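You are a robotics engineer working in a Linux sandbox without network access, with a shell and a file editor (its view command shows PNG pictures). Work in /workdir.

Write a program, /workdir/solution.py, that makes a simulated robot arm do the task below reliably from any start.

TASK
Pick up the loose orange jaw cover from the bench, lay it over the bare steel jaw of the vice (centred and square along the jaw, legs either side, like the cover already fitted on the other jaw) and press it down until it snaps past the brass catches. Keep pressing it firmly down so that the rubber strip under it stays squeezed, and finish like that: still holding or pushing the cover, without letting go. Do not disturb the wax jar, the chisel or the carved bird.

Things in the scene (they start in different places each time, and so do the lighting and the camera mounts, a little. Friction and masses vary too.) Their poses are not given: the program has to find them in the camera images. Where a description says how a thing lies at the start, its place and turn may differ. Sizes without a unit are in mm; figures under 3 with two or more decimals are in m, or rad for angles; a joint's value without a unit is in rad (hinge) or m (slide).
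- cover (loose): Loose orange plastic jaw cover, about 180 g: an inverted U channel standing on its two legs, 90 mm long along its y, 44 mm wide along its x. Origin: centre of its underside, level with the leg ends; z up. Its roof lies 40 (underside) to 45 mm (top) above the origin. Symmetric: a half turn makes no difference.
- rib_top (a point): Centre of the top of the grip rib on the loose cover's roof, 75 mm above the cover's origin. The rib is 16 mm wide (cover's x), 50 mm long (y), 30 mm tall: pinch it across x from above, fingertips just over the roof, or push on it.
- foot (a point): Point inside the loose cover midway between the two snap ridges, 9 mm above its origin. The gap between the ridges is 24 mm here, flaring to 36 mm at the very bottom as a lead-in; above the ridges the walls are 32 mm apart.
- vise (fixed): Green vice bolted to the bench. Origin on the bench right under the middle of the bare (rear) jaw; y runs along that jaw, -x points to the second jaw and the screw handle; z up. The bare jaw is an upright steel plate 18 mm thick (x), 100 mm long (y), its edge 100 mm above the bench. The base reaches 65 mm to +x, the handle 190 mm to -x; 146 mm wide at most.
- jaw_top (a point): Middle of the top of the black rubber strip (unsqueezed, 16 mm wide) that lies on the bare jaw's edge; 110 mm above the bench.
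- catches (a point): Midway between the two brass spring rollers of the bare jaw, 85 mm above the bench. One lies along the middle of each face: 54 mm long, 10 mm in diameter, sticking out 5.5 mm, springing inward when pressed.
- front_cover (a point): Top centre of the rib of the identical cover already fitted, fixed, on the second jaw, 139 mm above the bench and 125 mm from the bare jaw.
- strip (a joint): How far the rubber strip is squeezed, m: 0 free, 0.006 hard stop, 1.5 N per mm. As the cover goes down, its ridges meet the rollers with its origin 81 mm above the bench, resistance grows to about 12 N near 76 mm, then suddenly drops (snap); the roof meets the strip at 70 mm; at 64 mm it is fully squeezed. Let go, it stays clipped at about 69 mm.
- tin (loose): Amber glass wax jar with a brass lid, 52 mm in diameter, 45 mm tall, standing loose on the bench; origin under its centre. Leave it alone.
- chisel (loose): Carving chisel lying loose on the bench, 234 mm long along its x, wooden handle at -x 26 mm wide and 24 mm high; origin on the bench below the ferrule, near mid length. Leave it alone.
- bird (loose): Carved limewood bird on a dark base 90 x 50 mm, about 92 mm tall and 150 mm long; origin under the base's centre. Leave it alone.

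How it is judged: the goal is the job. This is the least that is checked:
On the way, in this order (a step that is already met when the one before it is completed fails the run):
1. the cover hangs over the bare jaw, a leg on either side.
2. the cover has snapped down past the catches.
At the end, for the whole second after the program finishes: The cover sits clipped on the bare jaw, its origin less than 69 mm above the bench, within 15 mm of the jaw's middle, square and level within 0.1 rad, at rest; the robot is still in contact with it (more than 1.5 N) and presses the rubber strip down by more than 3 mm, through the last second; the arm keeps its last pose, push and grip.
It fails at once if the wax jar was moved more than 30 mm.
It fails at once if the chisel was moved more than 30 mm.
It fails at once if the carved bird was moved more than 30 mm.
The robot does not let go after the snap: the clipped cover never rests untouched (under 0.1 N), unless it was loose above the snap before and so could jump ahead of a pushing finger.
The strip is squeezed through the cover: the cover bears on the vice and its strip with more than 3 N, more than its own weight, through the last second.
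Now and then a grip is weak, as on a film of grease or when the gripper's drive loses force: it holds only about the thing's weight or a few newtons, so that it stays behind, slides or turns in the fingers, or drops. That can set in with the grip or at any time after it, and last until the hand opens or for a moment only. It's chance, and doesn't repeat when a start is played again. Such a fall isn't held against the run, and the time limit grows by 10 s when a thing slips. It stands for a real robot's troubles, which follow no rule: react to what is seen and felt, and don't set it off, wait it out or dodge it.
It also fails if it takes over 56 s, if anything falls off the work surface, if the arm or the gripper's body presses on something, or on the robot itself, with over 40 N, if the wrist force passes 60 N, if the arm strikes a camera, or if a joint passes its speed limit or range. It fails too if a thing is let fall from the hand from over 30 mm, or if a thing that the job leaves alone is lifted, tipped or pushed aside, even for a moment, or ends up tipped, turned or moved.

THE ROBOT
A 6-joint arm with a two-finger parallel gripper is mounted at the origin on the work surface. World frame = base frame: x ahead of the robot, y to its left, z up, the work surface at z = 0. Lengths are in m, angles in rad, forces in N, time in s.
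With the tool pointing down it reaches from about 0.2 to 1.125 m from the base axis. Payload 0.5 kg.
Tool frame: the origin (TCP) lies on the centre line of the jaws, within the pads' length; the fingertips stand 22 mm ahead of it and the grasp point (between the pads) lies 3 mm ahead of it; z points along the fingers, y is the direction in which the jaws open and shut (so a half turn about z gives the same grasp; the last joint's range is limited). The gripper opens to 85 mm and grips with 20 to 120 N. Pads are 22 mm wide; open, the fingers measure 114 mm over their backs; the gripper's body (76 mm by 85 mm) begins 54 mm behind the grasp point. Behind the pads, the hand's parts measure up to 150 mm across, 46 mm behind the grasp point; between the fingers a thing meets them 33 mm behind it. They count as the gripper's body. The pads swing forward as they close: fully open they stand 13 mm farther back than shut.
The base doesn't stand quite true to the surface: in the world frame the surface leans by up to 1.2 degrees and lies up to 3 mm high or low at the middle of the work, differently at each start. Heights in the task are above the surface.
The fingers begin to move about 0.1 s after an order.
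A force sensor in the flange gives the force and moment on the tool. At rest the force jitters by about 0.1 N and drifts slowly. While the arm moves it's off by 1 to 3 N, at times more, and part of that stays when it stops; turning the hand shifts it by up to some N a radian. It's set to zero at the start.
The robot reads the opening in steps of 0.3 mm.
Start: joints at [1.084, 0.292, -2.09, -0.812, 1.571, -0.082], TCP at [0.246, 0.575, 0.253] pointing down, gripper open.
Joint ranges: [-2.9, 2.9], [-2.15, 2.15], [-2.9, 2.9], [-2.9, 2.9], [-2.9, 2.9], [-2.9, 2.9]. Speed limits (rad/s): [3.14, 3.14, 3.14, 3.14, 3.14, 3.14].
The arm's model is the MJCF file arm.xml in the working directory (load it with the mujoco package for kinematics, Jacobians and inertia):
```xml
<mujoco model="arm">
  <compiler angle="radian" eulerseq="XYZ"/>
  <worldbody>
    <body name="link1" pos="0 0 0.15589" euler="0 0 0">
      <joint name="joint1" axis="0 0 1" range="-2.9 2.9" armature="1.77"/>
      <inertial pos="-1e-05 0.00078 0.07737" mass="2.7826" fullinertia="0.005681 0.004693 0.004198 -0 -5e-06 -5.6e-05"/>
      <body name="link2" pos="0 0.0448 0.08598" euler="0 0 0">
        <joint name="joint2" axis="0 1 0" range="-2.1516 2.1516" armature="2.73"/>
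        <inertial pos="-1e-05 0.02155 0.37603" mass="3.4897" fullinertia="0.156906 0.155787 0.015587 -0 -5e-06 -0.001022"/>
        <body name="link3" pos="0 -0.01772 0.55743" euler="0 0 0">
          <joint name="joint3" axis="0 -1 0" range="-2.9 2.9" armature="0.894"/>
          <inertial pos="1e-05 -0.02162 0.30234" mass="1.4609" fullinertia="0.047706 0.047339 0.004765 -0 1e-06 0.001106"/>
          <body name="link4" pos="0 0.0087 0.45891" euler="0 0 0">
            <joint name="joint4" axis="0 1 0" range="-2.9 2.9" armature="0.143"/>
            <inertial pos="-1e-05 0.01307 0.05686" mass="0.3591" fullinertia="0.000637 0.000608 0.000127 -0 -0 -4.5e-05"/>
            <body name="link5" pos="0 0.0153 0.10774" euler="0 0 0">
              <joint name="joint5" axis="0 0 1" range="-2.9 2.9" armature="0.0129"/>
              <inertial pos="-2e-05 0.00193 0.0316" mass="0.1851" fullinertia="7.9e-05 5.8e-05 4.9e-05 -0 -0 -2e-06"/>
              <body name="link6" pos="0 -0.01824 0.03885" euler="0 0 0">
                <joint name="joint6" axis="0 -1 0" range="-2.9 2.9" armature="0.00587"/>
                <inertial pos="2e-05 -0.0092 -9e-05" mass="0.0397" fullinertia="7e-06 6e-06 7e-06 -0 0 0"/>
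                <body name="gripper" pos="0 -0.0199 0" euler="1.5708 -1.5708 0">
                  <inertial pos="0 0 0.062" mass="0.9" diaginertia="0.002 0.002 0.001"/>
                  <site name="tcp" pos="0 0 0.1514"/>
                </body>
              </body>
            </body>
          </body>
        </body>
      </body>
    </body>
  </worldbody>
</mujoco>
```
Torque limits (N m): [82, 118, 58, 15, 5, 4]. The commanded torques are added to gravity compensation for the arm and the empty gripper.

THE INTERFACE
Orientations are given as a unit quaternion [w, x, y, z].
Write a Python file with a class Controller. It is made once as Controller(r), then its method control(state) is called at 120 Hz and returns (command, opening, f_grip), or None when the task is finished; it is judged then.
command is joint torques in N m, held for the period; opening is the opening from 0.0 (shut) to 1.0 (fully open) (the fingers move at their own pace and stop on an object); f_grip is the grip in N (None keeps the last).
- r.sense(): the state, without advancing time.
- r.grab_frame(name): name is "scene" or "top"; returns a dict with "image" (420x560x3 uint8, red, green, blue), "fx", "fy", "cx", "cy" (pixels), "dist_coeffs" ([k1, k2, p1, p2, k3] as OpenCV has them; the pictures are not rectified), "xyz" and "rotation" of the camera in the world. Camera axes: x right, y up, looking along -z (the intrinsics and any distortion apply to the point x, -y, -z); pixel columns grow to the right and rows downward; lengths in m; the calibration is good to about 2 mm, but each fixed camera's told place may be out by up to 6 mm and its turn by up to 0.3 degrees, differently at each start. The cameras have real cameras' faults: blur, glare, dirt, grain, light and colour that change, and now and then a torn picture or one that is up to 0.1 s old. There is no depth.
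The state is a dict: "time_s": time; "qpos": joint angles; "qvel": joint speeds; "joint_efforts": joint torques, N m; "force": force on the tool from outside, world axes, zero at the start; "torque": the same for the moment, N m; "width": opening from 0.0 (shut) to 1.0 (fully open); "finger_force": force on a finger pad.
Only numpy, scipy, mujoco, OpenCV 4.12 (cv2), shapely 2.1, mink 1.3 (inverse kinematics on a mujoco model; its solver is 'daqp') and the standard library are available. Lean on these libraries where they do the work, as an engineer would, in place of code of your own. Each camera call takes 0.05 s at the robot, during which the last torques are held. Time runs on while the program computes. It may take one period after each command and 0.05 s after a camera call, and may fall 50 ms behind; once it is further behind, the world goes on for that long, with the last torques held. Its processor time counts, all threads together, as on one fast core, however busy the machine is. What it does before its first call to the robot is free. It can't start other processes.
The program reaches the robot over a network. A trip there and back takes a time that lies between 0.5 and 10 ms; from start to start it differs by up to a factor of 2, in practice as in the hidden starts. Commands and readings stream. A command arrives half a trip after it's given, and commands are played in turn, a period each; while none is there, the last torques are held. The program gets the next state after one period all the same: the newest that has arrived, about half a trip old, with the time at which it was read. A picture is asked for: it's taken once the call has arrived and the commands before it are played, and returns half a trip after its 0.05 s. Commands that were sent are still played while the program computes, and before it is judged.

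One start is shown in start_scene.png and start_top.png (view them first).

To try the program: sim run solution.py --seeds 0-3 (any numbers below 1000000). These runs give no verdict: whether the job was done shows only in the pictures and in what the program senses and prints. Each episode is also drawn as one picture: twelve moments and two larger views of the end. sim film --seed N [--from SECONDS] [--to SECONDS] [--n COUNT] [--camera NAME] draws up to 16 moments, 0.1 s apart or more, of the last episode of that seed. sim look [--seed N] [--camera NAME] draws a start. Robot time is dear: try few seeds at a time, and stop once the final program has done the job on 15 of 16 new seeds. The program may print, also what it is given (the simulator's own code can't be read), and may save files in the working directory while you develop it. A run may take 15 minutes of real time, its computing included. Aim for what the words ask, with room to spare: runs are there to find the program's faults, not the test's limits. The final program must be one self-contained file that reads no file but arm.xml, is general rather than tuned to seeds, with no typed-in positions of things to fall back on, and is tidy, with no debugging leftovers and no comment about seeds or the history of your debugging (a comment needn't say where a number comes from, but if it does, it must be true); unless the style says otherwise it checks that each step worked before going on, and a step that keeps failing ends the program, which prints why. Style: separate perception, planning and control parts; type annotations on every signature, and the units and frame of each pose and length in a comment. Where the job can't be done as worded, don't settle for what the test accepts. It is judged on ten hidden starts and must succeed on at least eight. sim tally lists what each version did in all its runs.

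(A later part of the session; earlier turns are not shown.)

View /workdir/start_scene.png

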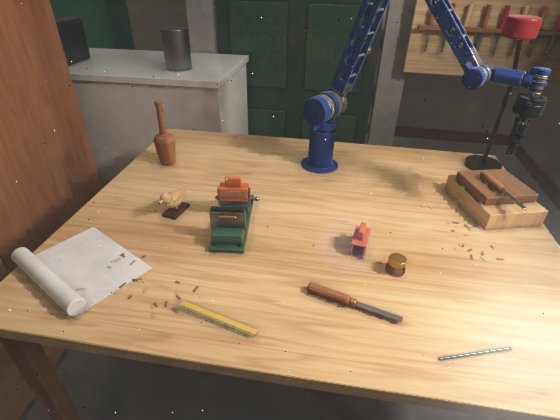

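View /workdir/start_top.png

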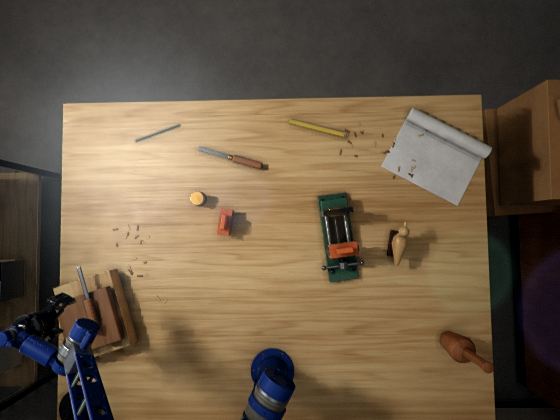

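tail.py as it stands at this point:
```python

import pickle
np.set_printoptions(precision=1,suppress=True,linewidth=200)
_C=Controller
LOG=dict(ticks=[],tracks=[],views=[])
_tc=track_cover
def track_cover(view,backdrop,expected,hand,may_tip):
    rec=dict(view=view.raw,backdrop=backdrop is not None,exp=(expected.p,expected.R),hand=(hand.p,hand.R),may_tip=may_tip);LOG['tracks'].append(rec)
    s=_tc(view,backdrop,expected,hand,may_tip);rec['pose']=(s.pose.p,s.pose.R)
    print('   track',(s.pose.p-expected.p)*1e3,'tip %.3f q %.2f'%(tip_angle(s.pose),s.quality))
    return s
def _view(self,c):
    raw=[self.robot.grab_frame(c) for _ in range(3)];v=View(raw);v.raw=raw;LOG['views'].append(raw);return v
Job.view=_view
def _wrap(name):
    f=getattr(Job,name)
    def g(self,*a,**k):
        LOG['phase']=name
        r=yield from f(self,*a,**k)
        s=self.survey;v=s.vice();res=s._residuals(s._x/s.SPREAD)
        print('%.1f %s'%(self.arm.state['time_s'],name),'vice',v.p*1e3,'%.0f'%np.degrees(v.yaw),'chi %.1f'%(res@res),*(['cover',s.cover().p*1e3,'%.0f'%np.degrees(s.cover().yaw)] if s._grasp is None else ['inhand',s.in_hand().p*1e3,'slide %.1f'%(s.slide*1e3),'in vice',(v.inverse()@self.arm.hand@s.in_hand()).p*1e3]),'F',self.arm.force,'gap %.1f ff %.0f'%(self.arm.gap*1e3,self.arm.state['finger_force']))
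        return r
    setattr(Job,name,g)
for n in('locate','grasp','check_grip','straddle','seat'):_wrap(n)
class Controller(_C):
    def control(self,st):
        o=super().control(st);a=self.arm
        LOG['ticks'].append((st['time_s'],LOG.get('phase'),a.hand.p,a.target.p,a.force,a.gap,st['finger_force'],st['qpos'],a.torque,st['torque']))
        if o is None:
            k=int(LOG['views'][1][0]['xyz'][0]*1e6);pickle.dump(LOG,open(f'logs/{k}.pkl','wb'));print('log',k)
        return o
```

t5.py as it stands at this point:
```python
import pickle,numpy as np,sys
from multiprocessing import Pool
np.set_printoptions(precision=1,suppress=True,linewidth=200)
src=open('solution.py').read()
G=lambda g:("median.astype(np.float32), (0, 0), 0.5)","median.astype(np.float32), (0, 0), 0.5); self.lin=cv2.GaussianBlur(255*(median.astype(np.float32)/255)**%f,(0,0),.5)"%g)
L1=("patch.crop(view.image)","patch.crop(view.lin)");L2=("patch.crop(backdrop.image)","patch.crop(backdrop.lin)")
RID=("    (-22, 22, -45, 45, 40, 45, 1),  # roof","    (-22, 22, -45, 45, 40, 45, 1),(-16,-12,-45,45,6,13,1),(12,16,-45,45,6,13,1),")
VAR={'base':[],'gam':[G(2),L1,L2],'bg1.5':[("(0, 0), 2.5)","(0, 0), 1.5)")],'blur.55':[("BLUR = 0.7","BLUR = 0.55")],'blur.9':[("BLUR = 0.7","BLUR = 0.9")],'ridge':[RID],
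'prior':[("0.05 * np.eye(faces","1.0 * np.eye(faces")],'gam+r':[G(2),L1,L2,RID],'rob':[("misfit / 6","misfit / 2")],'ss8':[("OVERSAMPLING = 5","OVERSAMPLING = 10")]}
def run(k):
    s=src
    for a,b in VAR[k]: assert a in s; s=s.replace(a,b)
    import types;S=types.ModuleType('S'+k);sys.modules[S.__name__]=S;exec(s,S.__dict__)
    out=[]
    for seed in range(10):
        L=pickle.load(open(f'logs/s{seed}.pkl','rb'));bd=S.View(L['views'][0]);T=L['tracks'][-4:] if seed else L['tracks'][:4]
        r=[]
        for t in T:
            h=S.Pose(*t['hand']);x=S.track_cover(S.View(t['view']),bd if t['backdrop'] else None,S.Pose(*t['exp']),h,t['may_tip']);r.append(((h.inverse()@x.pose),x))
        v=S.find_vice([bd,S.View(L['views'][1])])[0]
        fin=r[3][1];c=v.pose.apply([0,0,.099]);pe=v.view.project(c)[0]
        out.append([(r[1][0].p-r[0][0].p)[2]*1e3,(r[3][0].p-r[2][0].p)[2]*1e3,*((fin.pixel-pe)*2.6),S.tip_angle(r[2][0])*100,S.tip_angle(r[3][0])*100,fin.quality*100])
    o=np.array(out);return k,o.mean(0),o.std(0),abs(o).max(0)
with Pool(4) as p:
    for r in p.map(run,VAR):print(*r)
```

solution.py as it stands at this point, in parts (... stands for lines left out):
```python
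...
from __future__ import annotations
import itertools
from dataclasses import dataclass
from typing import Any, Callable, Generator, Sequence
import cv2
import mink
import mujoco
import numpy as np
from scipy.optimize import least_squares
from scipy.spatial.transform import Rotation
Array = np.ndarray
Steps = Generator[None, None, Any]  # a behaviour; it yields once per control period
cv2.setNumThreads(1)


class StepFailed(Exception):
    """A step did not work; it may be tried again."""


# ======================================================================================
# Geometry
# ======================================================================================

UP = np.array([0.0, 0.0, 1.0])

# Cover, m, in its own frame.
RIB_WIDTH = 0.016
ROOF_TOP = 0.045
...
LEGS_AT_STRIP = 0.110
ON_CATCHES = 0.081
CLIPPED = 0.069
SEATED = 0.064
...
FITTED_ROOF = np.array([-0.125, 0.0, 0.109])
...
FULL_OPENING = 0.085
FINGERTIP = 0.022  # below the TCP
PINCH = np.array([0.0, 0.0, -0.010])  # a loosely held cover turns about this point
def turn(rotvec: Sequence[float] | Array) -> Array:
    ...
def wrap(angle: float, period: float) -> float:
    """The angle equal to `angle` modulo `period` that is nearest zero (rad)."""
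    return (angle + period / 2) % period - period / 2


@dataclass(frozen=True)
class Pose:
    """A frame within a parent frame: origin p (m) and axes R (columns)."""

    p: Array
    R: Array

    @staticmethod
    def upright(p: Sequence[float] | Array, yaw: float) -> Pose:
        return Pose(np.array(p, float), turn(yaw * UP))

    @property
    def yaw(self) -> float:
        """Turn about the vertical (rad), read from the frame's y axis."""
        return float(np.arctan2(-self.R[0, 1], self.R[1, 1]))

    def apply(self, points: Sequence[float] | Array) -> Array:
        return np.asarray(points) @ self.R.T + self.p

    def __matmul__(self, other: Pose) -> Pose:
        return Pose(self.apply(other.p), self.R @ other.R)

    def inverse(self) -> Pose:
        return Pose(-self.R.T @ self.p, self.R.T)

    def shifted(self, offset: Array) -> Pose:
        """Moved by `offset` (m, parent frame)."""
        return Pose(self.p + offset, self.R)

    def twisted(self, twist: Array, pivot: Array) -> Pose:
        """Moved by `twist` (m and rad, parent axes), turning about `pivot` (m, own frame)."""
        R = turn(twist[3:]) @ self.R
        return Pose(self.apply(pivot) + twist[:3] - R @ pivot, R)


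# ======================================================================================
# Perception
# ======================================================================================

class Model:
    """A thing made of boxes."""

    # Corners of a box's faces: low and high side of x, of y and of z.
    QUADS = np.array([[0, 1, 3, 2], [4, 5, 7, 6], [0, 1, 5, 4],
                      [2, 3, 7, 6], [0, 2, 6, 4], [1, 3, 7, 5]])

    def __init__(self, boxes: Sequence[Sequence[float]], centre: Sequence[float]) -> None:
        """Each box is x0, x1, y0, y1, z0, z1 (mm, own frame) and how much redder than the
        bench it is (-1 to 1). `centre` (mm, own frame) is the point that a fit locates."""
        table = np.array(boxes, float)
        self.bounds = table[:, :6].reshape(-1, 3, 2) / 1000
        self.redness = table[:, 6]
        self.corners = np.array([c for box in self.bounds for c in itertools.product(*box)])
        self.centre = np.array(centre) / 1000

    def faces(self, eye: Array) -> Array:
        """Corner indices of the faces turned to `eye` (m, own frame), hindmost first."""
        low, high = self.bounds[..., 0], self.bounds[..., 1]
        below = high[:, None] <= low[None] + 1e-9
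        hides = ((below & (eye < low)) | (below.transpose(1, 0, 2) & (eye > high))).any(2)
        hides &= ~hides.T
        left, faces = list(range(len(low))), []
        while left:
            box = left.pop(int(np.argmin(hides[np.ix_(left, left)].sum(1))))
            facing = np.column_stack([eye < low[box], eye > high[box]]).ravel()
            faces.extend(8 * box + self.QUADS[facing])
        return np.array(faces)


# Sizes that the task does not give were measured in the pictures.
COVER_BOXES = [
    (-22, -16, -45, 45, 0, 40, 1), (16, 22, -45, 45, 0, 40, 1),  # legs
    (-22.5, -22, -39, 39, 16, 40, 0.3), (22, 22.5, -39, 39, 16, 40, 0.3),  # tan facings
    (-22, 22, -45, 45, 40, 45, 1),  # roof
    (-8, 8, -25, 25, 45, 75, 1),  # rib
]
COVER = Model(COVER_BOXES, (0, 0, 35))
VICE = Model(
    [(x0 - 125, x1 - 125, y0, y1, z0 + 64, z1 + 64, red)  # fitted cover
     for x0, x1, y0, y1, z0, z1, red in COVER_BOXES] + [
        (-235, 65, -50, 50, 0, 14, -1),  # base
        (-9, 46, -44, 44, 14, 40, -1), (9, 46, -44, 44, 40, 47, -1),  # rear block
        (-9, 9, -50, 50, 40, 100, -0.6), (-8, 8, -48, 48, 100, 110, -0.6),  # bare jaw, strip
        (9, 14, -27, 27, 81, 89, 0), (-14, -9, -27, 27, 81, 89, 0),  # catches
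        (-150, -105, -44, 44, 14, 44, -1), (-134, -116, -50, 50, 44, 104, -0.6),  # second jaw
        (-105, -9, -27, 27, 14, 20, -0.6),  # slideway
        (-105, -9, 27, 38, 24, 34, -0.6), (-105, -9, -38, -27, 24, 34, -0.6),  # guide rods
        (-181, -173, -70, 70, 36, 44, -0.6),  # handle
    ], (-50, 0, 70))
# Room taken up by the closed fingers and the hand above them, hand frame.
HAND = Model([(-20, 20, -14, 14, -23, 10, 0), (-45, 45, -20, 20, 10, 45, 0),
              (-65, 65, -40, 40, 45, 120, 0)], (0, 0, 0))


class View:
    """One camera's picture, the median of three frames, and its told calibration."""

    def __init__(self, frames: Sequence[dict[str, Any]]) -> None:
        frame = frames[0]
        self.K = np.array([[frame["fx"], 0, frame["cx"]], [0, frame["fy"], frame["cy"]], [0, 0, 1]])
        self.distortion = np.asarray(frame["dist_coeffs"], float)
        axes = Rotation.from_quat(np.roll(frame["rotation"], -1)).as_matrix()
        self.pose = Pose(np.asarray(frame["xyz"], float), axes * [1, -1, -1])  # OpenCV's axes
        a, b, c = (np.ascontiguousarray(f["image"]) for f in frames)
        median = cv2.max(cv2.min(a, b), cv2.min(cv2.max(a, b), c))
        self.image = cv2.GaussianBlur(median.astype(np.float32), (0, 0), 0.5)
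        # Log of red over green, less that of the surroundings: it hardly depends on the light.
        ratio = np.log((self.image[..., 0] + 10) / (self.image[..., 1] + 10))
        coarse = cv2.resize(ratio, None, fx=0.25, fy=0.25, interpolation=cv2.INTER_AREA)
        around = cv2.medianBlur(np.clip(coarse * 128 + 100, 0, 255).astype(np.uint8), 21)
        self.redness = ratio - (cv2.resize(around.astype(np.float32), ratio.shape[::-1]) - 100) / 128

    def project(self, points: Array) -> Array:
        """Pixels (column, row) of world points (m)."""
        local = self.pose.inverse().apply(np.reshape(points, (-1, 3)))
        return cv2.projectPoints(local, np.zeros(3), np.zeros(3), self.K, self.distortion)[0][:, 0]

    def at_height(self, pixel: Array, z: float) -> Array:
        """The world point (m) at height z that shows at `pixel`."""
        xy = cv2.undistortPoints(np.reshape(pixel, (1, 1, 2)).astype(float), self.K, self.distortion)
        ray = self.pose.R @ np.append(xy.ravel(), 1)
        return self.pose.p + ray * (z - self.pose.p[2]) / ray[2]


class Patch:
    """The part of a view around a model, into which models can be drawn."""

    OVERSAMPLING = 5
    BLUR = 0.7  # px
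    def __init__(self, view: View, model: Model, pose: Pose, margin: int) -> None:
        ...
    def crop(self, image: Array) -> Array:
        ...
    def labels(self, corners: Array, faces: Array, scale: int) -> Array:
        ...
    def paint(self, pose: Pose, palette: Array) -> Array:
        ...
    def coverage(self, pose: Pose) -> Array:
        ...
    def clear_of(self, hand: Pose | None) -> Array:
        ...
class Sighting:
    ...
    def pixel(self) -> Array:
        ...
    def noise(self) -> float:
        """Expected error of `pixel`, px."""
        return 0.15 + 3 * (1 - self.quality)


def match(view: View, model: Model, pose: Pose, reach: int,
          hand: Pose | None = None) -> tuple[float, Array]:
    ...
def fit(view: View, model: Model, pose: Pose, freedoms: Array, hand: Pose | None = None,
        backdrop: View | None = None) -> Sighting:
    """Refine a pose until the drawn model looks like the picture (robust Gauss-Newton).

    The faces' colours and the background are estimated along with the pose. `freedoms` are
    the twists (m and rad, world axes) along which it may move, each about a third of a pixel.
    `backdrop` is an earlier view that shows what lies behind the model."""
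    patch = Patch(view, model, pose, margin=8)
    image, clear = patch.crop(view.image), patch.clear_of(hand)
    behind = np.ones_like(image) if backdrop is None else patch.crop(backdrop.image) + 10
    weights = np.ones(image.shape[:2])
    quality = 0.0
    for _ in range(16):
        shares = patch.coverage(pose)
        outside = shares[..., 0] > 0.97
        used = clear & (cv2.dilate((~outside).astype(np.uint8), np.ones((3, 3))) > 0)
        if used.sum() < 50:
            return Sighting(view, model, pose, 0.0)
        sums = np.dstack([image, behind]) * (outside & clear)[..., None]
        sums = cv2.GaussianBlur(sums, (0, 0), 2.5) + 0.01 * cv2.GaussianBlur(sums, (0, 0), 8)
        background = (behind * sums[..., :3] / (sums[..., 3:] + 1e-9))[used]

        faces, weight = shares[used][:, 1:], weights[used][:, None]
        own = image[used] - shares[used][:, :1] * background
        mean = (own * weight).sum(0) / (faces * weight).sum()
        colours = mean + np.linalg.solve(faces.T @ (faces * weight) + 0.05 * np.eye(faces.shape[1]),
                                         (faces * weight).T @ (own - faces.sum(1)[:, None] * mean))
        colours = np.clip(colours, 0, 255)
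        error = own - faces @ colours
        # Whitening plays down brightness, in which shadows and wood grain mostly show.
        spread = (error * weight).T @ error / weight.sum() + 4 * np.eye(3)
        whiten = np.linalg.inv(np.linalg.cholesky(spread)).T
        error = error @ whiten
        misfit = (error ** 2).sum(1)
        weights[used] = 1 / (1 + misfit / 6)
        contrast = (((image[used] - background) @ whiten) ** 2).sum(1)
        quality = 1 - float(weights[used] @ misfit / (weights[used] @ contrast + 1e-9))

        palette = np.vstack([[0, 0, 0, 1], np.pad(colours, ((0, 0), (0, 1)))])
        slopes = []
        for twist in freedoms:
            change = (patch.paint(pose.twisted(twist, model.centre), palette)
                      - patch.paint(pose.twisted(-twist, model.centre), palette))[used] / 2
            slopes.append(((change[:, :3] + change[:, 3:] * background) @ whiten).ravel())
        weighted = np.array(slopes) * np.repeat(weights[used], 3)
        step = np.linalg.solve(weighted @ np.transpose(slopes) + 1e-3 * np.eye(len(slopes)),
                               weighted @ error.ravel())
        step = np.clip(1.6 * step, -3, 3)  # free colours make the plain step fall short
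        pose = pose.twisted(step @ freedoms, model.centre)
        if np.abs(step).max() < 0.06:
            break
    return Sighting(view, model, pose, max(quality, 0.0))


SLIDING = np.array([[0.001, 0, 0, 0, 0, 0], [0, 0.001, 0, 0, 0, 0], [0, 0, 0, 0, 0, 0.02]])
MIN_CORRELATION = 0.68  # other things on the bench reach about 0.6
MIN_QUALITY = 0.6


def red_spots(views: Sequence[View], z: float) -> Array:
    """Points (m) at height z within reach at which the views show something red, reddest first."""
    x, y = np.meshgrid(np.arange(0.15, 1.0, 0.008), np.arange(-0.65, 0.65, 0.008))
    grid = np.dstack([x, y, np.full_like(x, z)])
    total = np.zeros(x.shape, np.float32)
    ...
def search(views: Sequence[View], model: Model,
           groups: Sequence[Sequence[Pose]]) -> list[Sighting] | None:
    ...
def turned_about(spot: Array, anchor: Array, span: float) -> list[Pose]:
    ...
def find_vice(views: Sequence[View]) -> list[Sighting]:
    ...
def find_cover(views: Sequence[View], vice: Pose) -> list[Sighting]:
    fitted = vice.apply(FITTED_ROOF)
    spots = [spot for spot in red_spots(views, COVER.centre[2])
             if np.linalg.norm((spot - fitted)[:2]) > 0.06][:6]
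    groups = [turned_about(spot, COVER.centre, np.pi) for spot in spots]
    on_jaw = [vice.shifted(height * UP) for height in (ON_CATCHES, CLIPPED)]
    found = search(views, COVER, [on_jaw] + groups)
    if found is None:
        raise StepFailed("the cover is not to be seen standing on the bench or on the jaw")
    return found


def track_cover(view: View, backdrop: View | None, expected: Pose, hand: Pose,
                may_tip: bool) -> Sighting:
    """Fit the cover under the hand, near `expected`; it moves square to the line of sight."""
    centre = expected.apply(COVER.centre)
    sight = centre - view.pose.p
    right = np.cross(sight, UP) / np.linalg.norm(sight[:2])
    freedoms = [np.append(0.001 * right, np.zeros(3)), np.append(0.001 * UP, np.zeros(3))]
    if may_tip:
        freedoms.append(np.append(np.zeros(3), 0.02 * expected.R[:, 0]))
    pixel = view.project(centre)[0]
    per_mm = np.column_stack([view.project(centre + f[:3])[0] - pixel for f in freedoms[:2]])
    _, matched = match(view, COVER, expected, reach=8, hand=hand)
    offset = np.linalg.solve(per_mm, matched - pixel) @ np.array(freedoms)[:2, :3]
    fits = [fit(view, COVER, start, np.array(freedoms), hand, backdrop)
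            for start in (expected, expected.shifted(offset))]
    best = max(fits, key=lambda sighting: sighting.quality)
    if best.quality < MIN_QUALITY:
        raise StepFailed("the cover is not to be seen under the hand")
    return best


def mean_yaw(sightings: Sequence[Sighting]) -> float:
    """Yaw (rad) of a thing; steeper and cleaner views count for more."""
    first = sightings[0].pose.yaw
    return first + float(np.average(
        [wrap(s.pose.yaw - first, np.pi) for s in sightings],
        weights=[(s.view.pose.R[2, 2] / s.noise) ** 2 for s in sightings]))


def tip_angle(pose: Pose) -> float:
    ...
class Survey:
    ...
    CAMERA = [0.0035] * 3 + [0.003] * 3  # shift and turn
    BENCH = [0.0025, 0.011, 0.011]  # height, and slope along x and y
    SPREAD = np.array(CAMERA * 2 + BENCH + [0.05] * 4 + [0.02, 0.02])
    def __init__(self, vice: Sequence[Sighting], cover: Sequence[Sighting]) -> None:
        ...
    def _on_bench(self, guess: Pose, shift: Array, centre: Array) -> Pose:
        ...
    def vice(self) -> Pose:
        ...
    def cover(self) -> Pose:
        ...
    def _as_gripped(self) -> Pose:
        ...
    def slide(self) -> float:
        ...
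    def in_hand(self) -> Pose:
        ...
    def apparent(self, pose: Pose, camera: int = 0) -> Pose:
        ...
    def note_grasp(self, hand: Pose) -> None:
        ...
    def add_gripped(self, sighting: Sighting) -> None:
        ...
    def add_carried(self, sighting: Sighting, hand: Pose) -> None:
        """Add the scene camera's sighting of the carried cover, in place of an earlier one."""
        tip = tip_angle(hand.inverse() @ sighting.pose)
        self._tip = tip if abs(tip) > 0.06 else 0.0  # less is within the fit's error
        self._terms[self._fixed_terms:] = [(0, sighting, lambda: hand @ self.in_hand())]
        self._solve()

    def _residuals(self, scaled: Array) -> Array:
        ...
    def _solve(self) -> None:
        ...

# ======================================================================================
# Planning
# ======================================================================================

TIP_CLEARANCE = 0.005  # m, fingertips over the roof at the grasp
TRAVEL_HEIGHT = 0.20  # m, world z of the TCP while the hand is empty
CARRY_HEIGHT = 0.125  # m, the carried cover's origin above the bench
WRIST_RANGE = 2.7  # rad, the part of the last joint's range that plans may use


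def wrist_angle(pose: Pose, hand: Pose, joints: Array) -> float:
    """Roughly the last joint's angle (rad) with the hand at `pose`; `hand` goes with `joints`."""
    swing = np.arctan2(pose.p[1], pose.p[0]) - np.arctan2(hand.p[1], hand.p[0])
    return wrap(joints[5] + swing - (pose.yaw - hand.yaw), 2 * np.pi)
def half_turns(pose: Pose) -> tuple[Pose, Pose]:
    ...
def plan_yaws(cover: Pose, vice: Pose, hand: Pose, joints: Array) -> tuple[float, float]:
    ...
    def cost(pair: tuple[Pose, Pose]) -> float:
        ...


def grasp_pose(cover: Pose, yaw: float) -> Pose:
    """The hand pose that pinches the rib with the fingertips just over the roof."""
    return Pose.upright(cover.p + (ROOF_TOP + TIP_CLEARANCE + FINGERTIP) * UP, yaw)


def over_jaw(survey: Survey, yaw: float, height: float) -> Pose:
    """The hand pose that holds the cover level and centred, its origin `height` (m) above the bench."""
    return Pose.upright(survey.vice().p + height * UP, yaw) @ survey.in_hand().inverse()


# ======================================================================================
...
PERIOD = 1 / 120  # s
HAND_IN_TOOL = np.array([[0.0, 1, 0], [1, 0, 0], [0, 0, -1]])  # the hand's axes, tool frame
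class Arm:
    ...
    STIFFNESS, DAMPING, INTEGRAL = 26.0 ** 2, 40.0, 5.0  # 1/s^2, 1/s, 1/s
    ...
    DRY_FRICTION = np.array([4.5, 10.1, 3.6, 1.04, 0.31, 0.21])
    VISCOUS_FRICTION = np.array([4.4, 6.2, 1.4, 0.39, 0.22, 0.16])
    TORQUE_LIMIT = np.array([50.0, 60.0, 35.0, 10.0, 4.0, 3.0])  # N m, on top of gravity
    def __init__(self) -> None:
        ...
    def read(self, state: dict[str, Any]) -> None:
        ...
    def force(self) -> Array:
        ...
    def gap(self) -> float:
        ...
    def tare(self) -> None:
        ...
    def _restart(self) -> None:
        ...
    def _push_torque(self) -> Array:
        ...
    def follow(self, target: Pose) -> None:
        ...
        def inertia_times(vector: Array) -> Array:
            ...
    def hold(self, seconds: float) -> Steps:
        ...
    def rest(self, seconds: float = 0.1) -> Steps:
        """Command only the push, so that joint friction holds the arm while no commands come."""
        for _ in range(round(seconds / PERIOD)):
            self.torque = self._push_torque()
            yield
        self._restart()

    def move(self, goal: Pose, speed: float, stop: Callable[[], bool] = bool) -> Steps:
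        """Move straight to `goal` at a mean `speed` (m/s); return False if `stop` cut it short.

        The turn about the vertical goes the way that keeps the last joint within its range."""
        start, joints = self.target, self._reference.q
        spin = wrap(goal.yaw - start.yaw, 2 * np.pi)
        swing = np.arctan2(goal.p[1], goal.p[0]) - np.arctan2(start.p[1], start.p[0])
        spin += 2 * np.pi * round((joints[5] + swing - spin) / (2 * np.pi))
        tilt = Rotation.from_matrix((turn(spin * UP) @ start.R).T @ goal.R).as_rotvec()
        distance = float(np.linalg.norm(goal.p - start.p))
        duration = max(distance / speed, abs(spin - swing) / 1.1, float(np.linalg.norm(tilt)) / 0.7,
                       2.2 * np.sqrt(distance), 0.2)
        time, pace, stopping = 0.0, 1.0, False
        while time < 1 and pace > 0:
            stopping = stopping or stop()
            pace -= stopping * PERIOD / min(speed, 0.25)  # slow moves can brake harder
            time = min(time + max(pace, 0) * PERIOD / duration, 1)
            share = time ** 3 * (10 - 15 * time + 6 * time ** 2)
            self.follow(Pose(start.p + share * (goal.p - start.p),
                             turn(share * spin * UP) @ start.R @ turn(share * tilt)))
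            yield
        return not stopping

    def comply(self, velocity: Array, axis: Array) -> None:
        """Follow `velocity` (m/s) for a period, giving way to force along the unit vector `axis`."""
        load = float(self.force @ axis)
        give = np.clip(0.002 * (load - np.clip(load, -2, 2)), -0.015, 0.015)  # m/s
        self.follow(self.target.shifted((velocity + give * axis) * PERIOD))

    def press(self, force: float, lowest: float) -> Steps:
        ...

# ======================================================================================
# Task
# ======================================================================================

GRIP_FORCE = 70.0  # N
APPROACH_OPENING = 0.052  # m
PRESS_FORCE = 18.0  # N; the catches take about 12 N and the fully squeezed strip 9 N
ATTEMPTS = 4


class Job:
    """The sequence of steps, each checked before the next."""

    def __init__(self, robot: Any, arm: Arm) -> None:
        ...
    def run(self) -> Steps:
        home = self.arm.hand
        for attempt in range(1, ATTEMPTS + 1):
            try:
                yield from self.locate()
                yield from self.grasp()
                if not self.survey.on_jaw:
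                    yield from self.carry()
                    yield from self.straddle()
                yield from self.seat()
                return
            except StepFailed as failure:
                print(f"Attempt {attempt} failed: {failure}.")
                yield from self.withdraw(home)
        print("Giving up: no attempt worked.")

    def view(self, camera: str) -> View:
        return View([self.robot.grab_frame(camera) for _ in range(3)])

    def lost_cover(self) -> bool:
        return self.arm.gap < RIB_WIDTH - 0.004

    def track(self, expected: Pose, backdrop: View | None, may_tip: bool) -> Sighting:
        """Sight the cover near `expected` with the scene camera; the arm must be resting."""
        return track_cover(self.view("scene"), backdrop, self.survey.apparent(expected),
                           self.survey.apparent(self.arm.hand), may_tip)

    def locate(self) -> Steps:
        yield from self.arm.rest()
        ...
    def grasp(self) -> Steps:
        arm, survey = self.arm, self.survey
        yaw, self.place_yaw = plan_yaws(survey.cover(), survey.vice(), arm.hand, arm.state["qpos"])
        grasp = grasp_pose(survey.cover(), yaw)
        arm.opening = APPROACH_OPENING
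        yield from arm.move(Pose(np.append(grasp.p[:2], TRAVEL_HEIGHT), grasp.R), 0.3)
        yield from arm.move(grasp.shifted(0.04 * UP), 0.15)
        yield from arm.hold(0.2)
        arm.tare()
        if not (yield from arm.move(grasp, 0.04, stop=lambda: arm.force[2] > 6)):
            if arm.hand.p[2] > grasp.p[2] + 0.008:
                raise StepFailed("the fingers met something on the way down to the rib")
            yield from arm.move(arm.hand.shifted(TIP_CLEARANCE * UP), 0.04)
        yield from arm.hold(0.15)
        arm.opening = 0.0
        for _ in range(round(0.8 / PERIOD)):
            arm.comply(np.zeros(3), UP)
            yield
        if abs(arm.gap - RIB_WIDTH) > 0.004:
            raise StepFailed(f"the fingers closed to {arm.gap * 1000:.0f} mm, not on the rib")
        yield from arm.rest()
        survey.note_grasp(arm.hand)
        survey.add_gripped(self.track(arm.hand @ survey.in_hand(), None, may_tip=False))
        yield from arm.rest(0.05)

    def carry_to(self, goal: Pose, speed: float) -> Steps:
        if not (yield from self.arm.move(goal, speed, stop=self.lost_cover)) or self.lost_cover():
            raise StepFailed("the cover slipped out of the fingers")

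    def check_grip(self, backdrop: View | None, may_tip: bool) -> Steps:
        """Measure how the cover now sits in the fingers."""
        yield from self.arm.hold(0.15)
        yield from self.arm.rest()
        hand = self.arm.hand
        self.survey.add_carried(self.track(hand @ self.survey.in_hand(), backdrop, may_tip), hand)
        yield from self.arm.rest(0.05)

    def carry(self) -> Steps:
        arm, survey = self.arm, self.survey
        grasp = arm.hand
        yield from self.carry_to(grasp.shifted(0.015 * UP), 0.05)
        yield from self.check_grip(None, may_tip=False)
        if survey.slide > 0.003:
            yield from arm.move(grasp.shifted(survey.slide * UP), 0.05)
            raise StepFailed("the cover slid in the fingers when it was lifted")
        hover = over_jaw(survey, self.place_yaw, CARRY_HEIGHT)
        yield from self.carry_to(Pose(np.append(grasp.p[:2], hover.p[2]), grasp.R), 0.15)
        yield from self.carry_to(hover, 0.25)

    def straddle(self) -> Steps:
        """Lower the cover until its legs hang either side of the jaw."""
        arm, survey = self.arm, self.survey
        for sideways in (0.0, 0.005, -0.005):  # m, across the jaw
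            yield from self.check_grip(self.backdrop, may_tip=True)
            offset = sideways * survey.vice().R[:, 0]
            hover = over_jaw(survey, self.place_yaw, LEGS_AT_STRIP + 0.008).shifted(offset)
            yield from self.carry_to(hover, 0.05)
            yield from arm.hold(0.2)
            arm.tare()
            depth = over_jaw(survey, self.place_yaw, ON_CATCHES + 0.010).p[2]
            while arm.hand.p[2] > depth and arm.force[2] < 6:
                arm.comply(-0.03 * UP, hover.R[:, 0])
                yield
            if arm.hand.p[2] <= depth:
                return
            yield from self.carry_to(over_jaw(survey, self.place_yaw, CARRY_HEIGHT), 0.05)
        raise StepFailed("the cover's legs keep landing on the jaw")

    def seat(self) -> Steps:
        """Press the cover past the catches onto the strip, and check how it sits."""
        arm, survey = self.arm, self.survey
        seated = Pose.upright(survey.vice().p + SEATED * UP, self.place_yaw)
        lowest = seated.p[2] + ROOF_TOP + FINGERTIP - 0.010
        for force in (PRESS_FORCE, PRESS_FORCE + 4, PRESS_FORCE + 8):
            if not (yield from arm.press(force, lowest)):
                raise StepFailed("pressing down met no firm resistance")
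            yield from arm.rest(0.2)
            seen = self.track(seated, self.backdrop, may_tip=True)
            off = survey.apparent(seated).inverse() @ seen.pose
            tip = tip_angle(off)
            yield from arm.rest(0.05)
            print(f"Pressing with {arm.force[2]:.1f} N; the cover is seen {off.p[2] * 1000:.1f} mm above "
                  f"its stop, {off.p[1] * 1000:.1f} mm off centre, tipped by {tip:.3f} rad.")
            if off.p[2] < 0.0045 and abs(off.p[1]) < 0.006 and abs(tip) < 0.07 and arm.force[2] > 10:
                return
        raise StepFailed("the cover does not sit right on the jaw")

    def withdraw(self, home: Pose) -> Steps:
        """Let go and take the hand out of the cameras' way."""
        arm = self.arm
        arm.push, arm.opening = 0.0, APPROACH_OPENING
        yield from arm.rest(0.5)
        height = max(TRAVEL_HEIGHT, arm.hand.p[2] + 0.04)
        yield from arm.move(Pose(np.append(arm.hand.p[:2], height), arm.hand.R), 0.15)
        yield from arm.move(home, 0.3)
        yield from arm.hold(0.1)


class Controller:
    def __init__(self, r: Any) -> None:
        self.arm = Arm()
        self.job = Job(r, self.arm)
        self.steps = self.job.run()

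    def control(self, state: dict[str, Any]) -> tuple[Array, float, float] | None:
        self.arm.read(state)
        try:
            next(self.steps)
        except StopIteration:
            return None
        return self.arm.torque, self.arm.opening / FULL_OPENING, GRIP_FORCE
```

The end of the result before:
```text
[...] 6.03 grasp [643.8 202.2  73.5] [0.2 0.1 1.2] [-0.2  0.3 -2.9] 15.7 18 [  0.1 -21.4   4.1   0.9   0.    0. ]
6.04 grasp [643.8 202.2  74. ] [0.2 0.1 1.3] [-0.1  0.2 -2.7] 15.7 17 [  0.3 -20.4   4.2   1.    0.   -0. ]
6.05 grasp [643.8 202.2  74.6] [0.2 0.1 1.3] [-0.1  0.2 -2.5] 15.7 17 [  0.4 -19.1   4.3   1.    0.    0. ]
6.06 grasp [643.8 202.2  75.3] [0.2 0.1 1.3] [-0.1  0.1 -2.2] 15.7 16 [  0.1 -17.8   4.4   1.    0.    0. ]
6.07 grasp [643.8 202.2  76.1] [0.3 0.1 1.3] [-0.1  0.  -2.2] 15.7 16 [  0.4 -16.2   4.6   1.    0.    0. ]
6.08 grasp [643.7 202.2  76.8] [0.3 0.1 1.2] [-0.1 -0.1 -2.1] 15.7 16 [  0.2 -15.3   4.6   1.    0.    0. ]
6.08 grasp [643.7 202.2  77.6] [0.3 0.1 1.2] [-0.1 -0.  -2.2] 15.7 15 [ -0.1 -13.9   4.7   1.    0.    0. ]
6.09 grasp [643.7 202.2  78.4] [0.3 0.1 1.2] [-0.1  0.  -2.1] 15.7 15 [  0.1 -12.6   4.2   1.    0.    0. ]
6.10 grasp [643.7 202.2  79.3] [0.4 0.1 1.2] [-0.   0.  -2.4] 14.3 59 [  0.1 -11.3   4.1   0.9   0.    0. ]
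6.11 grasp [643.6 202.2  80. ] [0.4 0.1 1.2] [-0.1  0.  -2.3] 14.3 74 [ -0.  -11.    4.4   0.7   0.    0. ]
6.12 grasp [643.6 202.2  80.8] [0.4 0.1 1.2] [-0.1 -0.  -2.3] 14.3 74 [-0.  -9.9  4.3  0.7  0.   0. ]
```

```bash
cd /workdir; python - <<'E'
s=open('solution.py').read()
def rep(a,b):
    global s
    assert s.count(a)==1,a
    s=s.replace(a,b)
def between(a,b,new):
    global s
    i=s.index(a);j=s.index(b,i);s=s[:i]+new+s[j:]
rep("BLUR = 0.7","BLUR = 0.6")
rep("cv2.GaussianBlur(sums, (0, 0), 2.5)","cv2.GaussianBlur(sums, (0, 0), 1.8)")
rep("""(-45, 45, -20, 20, 10, 45, 0),
              (-65, 65, -40, 40, 45, 120, 0)]""","""(-40, 40, -18, 18, 10, 25, 0),
              (-62, 62, -18, 18, 25, 45, 0), (-65, 65, -40, 40, 45, 120, 0)]""")
rep("""    on_jaw = [vice.shifted(height * UP) for height in (ON_CATCHES, CLIPPED)]
""","""    on_jaw = [Pose(vice.apply([0, along, height]), vice.R)
              for along in (0, -0.025, 0.025) for height in (ON_CATCHES, CLIPPED)]
""")
rep("""                may_tip: bool) -> Sighting:
    \"\"\"Fit the cover under the hand, near `expected`; it moves square to the line of sight.\"\"\"""",
"""                may_tip: bool) -> Sighting | None:
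    \"\"\"Fit the cover under the hand, near `expected`; None if it does not show clearly.\"\"\"""")
between("    fits = [fit(view, COVER, start","def mean_yaw",'''    best, best_score = None, MIN_CORRELATION_HELD
    for start, handicap in ((expected, 0.0), (expected.shifted(offset), 0.03)):
        sighting = fit(view, COVER, start, np.array(freedoms), hand, backdrop)
        score = match(view, COVER, sighting.pose, reach=1, hand=hand)[0] - handicap
        if score > best_score and sighting.quality > MIN_QUALITY:
            best, best_score = sighting, score
    return best


''')
rep("MIN_QUALITY = 0.6\n","MIN_CORRELATION_HELD = 0.4\nMIN_QUALITY = 0.75\n")
rep("""        return 0.15 + 3 * (1 - self.quality)""","""        return 0.15 + 3 * (1 - self.quality)""")
rep("""        self._terms[self._fixed_terms:] = [(0, sighting, lambda: hand @ self.in_hand())]
        self._solve()
""","""        self._terms[self._fixed_terms:] = [(0, sighting, lambda: hand @ self.in_hand())]
        self._solve()
""")
rep('''def over_jaw(''','''def carry_path(survey: Survey, hand: Pose, yaw: float) -> tuple[Pose, Array, Pose]:
    """The lifted hand pose, the point (m) that bends the path, and the pose over the jaw.

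    From beside the vice the path curves in along the jaw, clear of the fitted cover. From
    anywhere else it passes above the fitted cover."""
    vice = survey.vice()
    side = float(vice.inverse().apply(hand.p)[1])
    hover = over_jaw(survey, yaw, CARRY_HEIGHT if abs(side) > 0.11 else HIGH_CARRY_HEIGHT)
    lifted = Pose(np.append(hand.p[:2], hover.p[2]), hand.R)
    return lifted, hover.p + side * vice.R[:, 1], hover


def over_jaw(''')
rep("""CARRY_HEIGHT = 0.125  # m, the carried cover's origin above the bench
""","""CARRY_HEIGHT = 0.130  # m, the carried cover's origin above the bench
HIGH_CARRY_HEIGHT = 0.160  # m, the same where it may pass over the fitted cover
""")
rep("""    def move(self, goal: Pose, speed: float, stop: Callable[[], bool] = bool) -> Steps:
        \"\"\"Move straight to `goal` at a mean `speed` (m/s); return False if `stop` cut it short.

        The turn about the vertical goes the way that keeps the last joint within its range.\"\"\"
        start, joints = self.target, self._reference.q
""","""    def move(self, goal: Pose, speed: float, stop: Callable[[], bool] | None = None,
             bend: Array | None = None) -> Steps:
        \"\"\"Move to `goal` at a mean `speed` (m/s); return False if `stop` cut it short.

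        The path is straight, or a parabola drawn towards the point `bend` (m). The turn about
        the vertical goes the way that keeps the last joint within its range.\"\"\"
        start, joints = self.target, self._reference.q
        bulge = np.zeros(3) if bend is None else 2 * bend - start.p - goal.p
""")
rep("stopping = stopping or stop()","stopping = stopping or (stop is not None and stop())")
rep("start.p + share * (goal.p - start.p),","start.p + share * (goal.p - start.p + (1 - share) * bulge),")
between("    def comply(","# ======================================================================================\n# Task",'''    def comply(self, velocity: Array, *axes: Array) -> None:
        """Follow `velocity` (m/s) for a period, giving way to force along the unit vectors `axes`."""
        for axis in axes:
            load = float(self.force @ axis)
            velocity = velocity + axis * np.clip(0.002 * (load - np.clip(load, -2, 2)), -0.015, 0.015)
        self.follow(self.target.shifted(velocity * PERIOD))

    def descend(self, force: float, lowest: float) -> Steps:
        """Go down, giving way across the jaws, until the tool has met `force` (N) for a moment.

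        Returns False if the TCP gets down to world z `lowest` (m) first."""
        loaded, descent = 0.0, 0.0  # s, m/s
        while self.hand.p[2] > lowest and self.target.p[2] > lowest - 0.01:
            shortfall = force - self.force[2]
            loaded = loaded + PERIOD if shortfall < 0 else 0.0
            if loaded > 0.1:
                return True
            descent += 0.2 * (np.clip(0.003 * (shortfall + 1), 0, 0.03) - descent)
            self.push = float(np.clip(self.push + 0.1 * (self.force[2] - self.push), 0, force))
            self.comply(-descent * UP, self.target.R[:, 0])
            yield
        return False


''')
between("PRESS_FORCE = 18.0","class Job","""PRESS_FORCES = (18.0, 22.0, 26.0)  # N, by try; the catches take about 12 N, the strip up to 9 N
ATTEMPTS = 4


""")
rep("""                if not self.survey.on_jaw:
                    yield from self.carry()
                    yield from self.straddle()
""","""                if not self.survey.on_jaw:
                    yield from self.lift(tolerance=0.004 if attempt < 3 else 0.012)
                    yield from self.carry()
                    yield from self.straddle()
""")
rep("may_tip: bool) -> Sighting:\n        \"\"\"Sight","may_tip: bool) -> Sighting | None:\n        \"\"\"Sight")
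between("        yield from arm.move(grasp.shifted(0.04 * UP), 0.15)","    def withdraw",'''        arm.tare()
        if not (yield from arm.move(grasp.shifted(0.04 * UP), 0.12, stop=lambda: arm.force[2] > 10)):
            raise StepFailed("the hand met something above the cover")
        yield from arm.hold(0.2)
        arm.tare()
        if not (yield from arm.move(grasp, 0.04, stop=lambda: arm.force[2] > 6)):
            if arm.hand.p[2] > grasp.p[2] + 0.010:
                raise StepFailed("the fingers met something on the way down to the rib")
            yield from arm.move(arm.hand.shifted(TIP_CLEARANCE * UP), 0.04)
        yield from arm.hold(0.15)
        arm.opening = 0.0
        for _ in range(round(0.8 / PERIOD)):
            arm.comply(np.zeros(3), UP, grasp.R[:, 0])
            yield
        if abs(arm.gap - RIB_WIDTH) > 0.004:
            raise StepFailed(f"the fingers closed to {arm.gap * 1000:.0f} mm, not on the rib")
        yield from arm.rest()
        survey.note_grasp(arm.hand)
        seen = self.track(arm.hand @ survey.in_hand(), None, may_tip=False)
        if seen is not None:
            survey.add_gripped(seen)
        yield from arm.rest(0.05)

    def require_cover(self) -> None:
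        if self.lost_cover():
            raise StepFailed("the cover slipped out of the fingers")

    def carry_to(self, goal: Pose, speed: float, bend: Array | None = None) -> Steps:
        yield from self.arm.move(goal, speed, self.lost_cover, bend)
        self.require_cover()

    def check_grip(self, backdrop: View | None, may_tip: bool) -> Steps:
        """Measure how the cover now sits in the fingers; if it does not show, go by feel."""
        yield from self.arm.hold(0.15)
        yield from self.arm.rest()
        hand = self.arm.hand
        seen = self.track(hand @ self.survey.in_hand(), backdrop, may_tip)
        if seen is not None:
            self.survey.add_carried(seen, hand)
        yield from self.arm.rest(0.05)
        self.require_cover()

    def lift(self, tolerance: float) -> Steps:
        """Lift the cover a little; put it back if it slid more than `tolerance` (m)."""
        arm, grasp = self.arm, self.arm.hand
        yield from self.carry_to(grasp.shifted(0.015 * UP), 0.05)
        yield from self.check_grip(None, may_tip=False)
        if self.survey.slide > tolerance or arm.state["finger_force"] < GRIP_FORCE / 2:
            yield from arm.descend(3.0, grasp.p[2])
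            raise StepFailed("the grip proved weak when the cover was lifted")

    def carry(self) -> Steps:
        lifted, bend, hover = carry_path(self.survey, self.arm.hand, self.place_yaw)
        yield from self.carry_to(lifted, 0.15)
        yield from self.carry_to(hover, 0.22, bend)

    def straddle(self) -> Steps:
        """Lower the cover until its legs hang either side of the jaw."""
        arm, survey = self.arm, self.survey
        for sideways in (0.0, 0.006, -0.006):  # m, across the jaw
            yield from self.check_grip(self.backdrop, may_tip=True)
            hover = over_jaw(survey, self.place_yaw, LEGS_AT_STRIP + 0.008)
            yield from self.carry_to(hover.shifted(sideways * survey.vice().R[:, 0]), 0.05)
            yield from arm.hold(0.2)
            arm.tare()
            blocked = yield from arm.descend(7.0, over_jaw(survey, self.place_yaw, ON_CATCHES + 0.010).p[2])
            self.require_cover()
            if not blocked:
                return
            arm.push = 0.0
            yield from self.carry_to(over_jaw(survey, self.place_yaw, CARRY_HEIGHT), 0.05)
        raise StepFailed("the cover's legs keep landing on the jaw")

    def seat(self) -> Steps:
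        """Press the cover past the catches onto the strip; set it straight without letting go."""
        arm, survey = self.arm, self.survey
        seated = Pose.upright(survey.vice().p + SEATED * UP, self.place_yaw)
        lowest = seated.p[2] + ROOF_TOP + FINGERTIP - 0.010  # m, beyond any seated cover
        off = seated.inverse() @ arm.hand @ survey.in_hand()  # the cover, in the frame `seated`
        for force in PRESS_FORCES:
            if not centred_and_level(off):
                arm.push = 0.0
                yield from arm.move(straightened(arm.hand, seated, off), 0.02)
            if not (yield from arm.descend(force, lowest)):
                raise StepFailed("pressing down met no firm resistance")
            yield from arm.rest(0.2)
            felt = arm.hand @ survey.in_hand()
            seen = self.track(seated, self.backdrop, may_tip=True)
            off = seated.inverse() @ felt if seen is None else survey.apparent(seated).inverse() @ seen.pose
            yield from arm.rest(0.05)
            print(f"Pressing with {arm.force[2]:.1f} N; the cover is {'felt' if seen is None else 'seen'} "
                  f"{off.p[2] * 1000:.1f} mm above its stop, {off.p[1] * 1000:.1f} mm off centre, "
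                  f"tipped by {tip_angle(off):.3f} rad.")
            if off.p[2] < CLIPPED - SEATED and centred_and_level(off) and arm.force[2] > 12:
                return
        if off.p[2] > 2 * (CLIPPED - SEATED):
            raise StepFailed("the cover does not go past the catches")
        print("Giving up: the cover is clipped on and held down, but does not sit quite right.")

''')
rep('''def over_jaw(''','''def centred_and_level(off: Pose) -> bool:
    """Whether a cover at `off` (relative to a well seated one) is true to the jaw."""
    return abs(off.p[1]) < 0.005 and abs(tip_angle(off)) < 0.065


def straightened(hand: Pose, seated: Pose, off: Pose) -> Pose:
    """The hand pose that centres and levels a cover at `off` (in the frame `seated`), with the
    strip just unloaded."""
    height = max(float(off.p[2]), CLIPPED - SEATED)
    now = Pose(off.p * [0, 1, 1], turn([tip_angle(off), 0, 0]))
    return seated.shifted(height * UP) @ (seated @ now).inverse() @ hand


def over_jaw(''')
open('solution.py','w').write(s)

t=open('tail.py').read()
t=t.replace(";rec['pose']=(s.pose.p,s.pose.R)\n","\n    if s is None: print('   track NONE');return s\n    rec['pose']=(s.pose.p,s.pose.R)\n").replace("'tip %.3f q %.2f'%(tip_angle(s.pose),s.quality)","'tip %.3f q %.2f ncc %.2f'%(tip_angle(s.pose),s.quality,match(view,COVER,s.pose,1,hand)[0])")
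open('tail.py','w').write(t)
E
cat > t6.py <<'E'
import pickle,numpy as np,sys
import solution as S
np.set_printoptions(precision=1,suppress=True,linewidth=200)
for seed in sys.argv[1:]:
    L=pickle.load(open(f'logs/s{seed}.pkl','rb'));bd=S.View(L['views'][0]);o=[]
    for t in L['tracks']:
        h=S.Pose(*t['hand']);v=S.View(t['view']);e=S.Pose(*t['exp']);b=bd if t['backdrop'] else None
        x=S.track_cover(v,b,e,h,t['may_tip'])
        if x is None:o.append('NONE');continue
        y=S.track_cover(v,b,e.shifted(np.array([0,.003,.014])),h,t['may_tip'])
        o.append('%s q%.2f n%.2f d%s'%((x.pose.p-e.p)[1:]*1e3,x.quality,S.match(v,S.COVER,x.pose,1,h)[0],'None' if y is None else '%.1f'%np.linalg.norm(y.pixel-x.pixel)))
    print(seed,' | '.join(o))
E
OMP_NUM_THREADS=1 python t6.py 0 1 2 3 4 5 6 7 8 9
```

```text
0 [-0.4  1.4] q0.95 n0.88 d0.3 | [-0.3  1.4] q0.96 n0.91 d0.1 | [0.7 1.8] q0.96 n0.56 d12.2 | [-0.4  2.8] q0.94 n0.64 d0.2 | [-1.1  2.4] q0.94 n0.66 d0.1
1 [3.1 1.6] q0.96 n0.93 d0.1 | [-0.1  0.5] q0.96 n0.94 d0.2 | [ 3.  -0.3] q0.97 n0.67 d0.2 | [ 1.7 -0.3] q0.99 n0.67 d0.0
2 [2.6 0.6] q0.96 n0.91 d0.3 | [-0.3  0.6] q0.95 n0.89 d0.1 | [ 3.8 -0.4] q0.96 n0.54 d0.1 | [1.2 1.2] q0.95 n0.63 d0.1
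3 [ -2.1 -21.1] q0.91 n0.84 d6.7 | [-0.6 -8.3] q0.94 n0.74 d0.6 | [ -2.9 -23.4] q0.92 n0.86 d7.8 | [0.3 0.5] q0.93 n0.84 d0.2 | [ 2.7 -0.5] q0.96 n0.81 d0.2 | [-0.4  0.4] q0.97 n0.73 d0.1
4 [0.9 3.6] q0.97 n0.92 d0.2 | [ 0.1 -0.1] q0.96 n0.91 d0.0 | [1.8 1.1] q0.97 n0.62 d0.1 | [-0.8  1. ] q0.96 n0.70 d0.6
5 [-0.6  4. ] q0.95 n0.79 d0.1 | [0.5 2.1] q0.95 n0.86 d0.0 | [-0.5  0.7] q0.96 n0.65 d0.0 | [-0.7  0.9] q0.97 n0.70 d0.1
6 [-1.   3.3] q0.94 n0.79 d0.1 | [0.  1.9] q0.94 n0.77 d0.1 | [1.7 0.5] q0.97 n0.62 d0.1 | [-0.9  0.1] q0.95 n0.62 d0.1
7 [ 0.6 -0.2] q0.90 n0.86 d0.8 | [-1.   1.8] q0.94 n0.87 d0.2 | [-0.9  5.2] q0.96 n0.65 d0.1 | [-0.7  2.2] q0.95 n0.67 d0.8
8 [-2.2 -1.4] q0.97 n0.86 d0.4 | [0.3 1.6] q0.97 n0.81 d0.1 | [-2.7  0.6] q0.95 n0.85 d0.0 | [-1.6  0.2] q0.96 n0.77 d0.6
9 [ 0.7 -2.3] q0.94 n0.85 d0.2 | [ 0.3 -1.9] q0.95 n0.85 d0.0 | [ 2.1 -0.1] q0.95 n0.83 d0.1 | [-0.2 -0.4] q0.97 n0.73 d0.1
```

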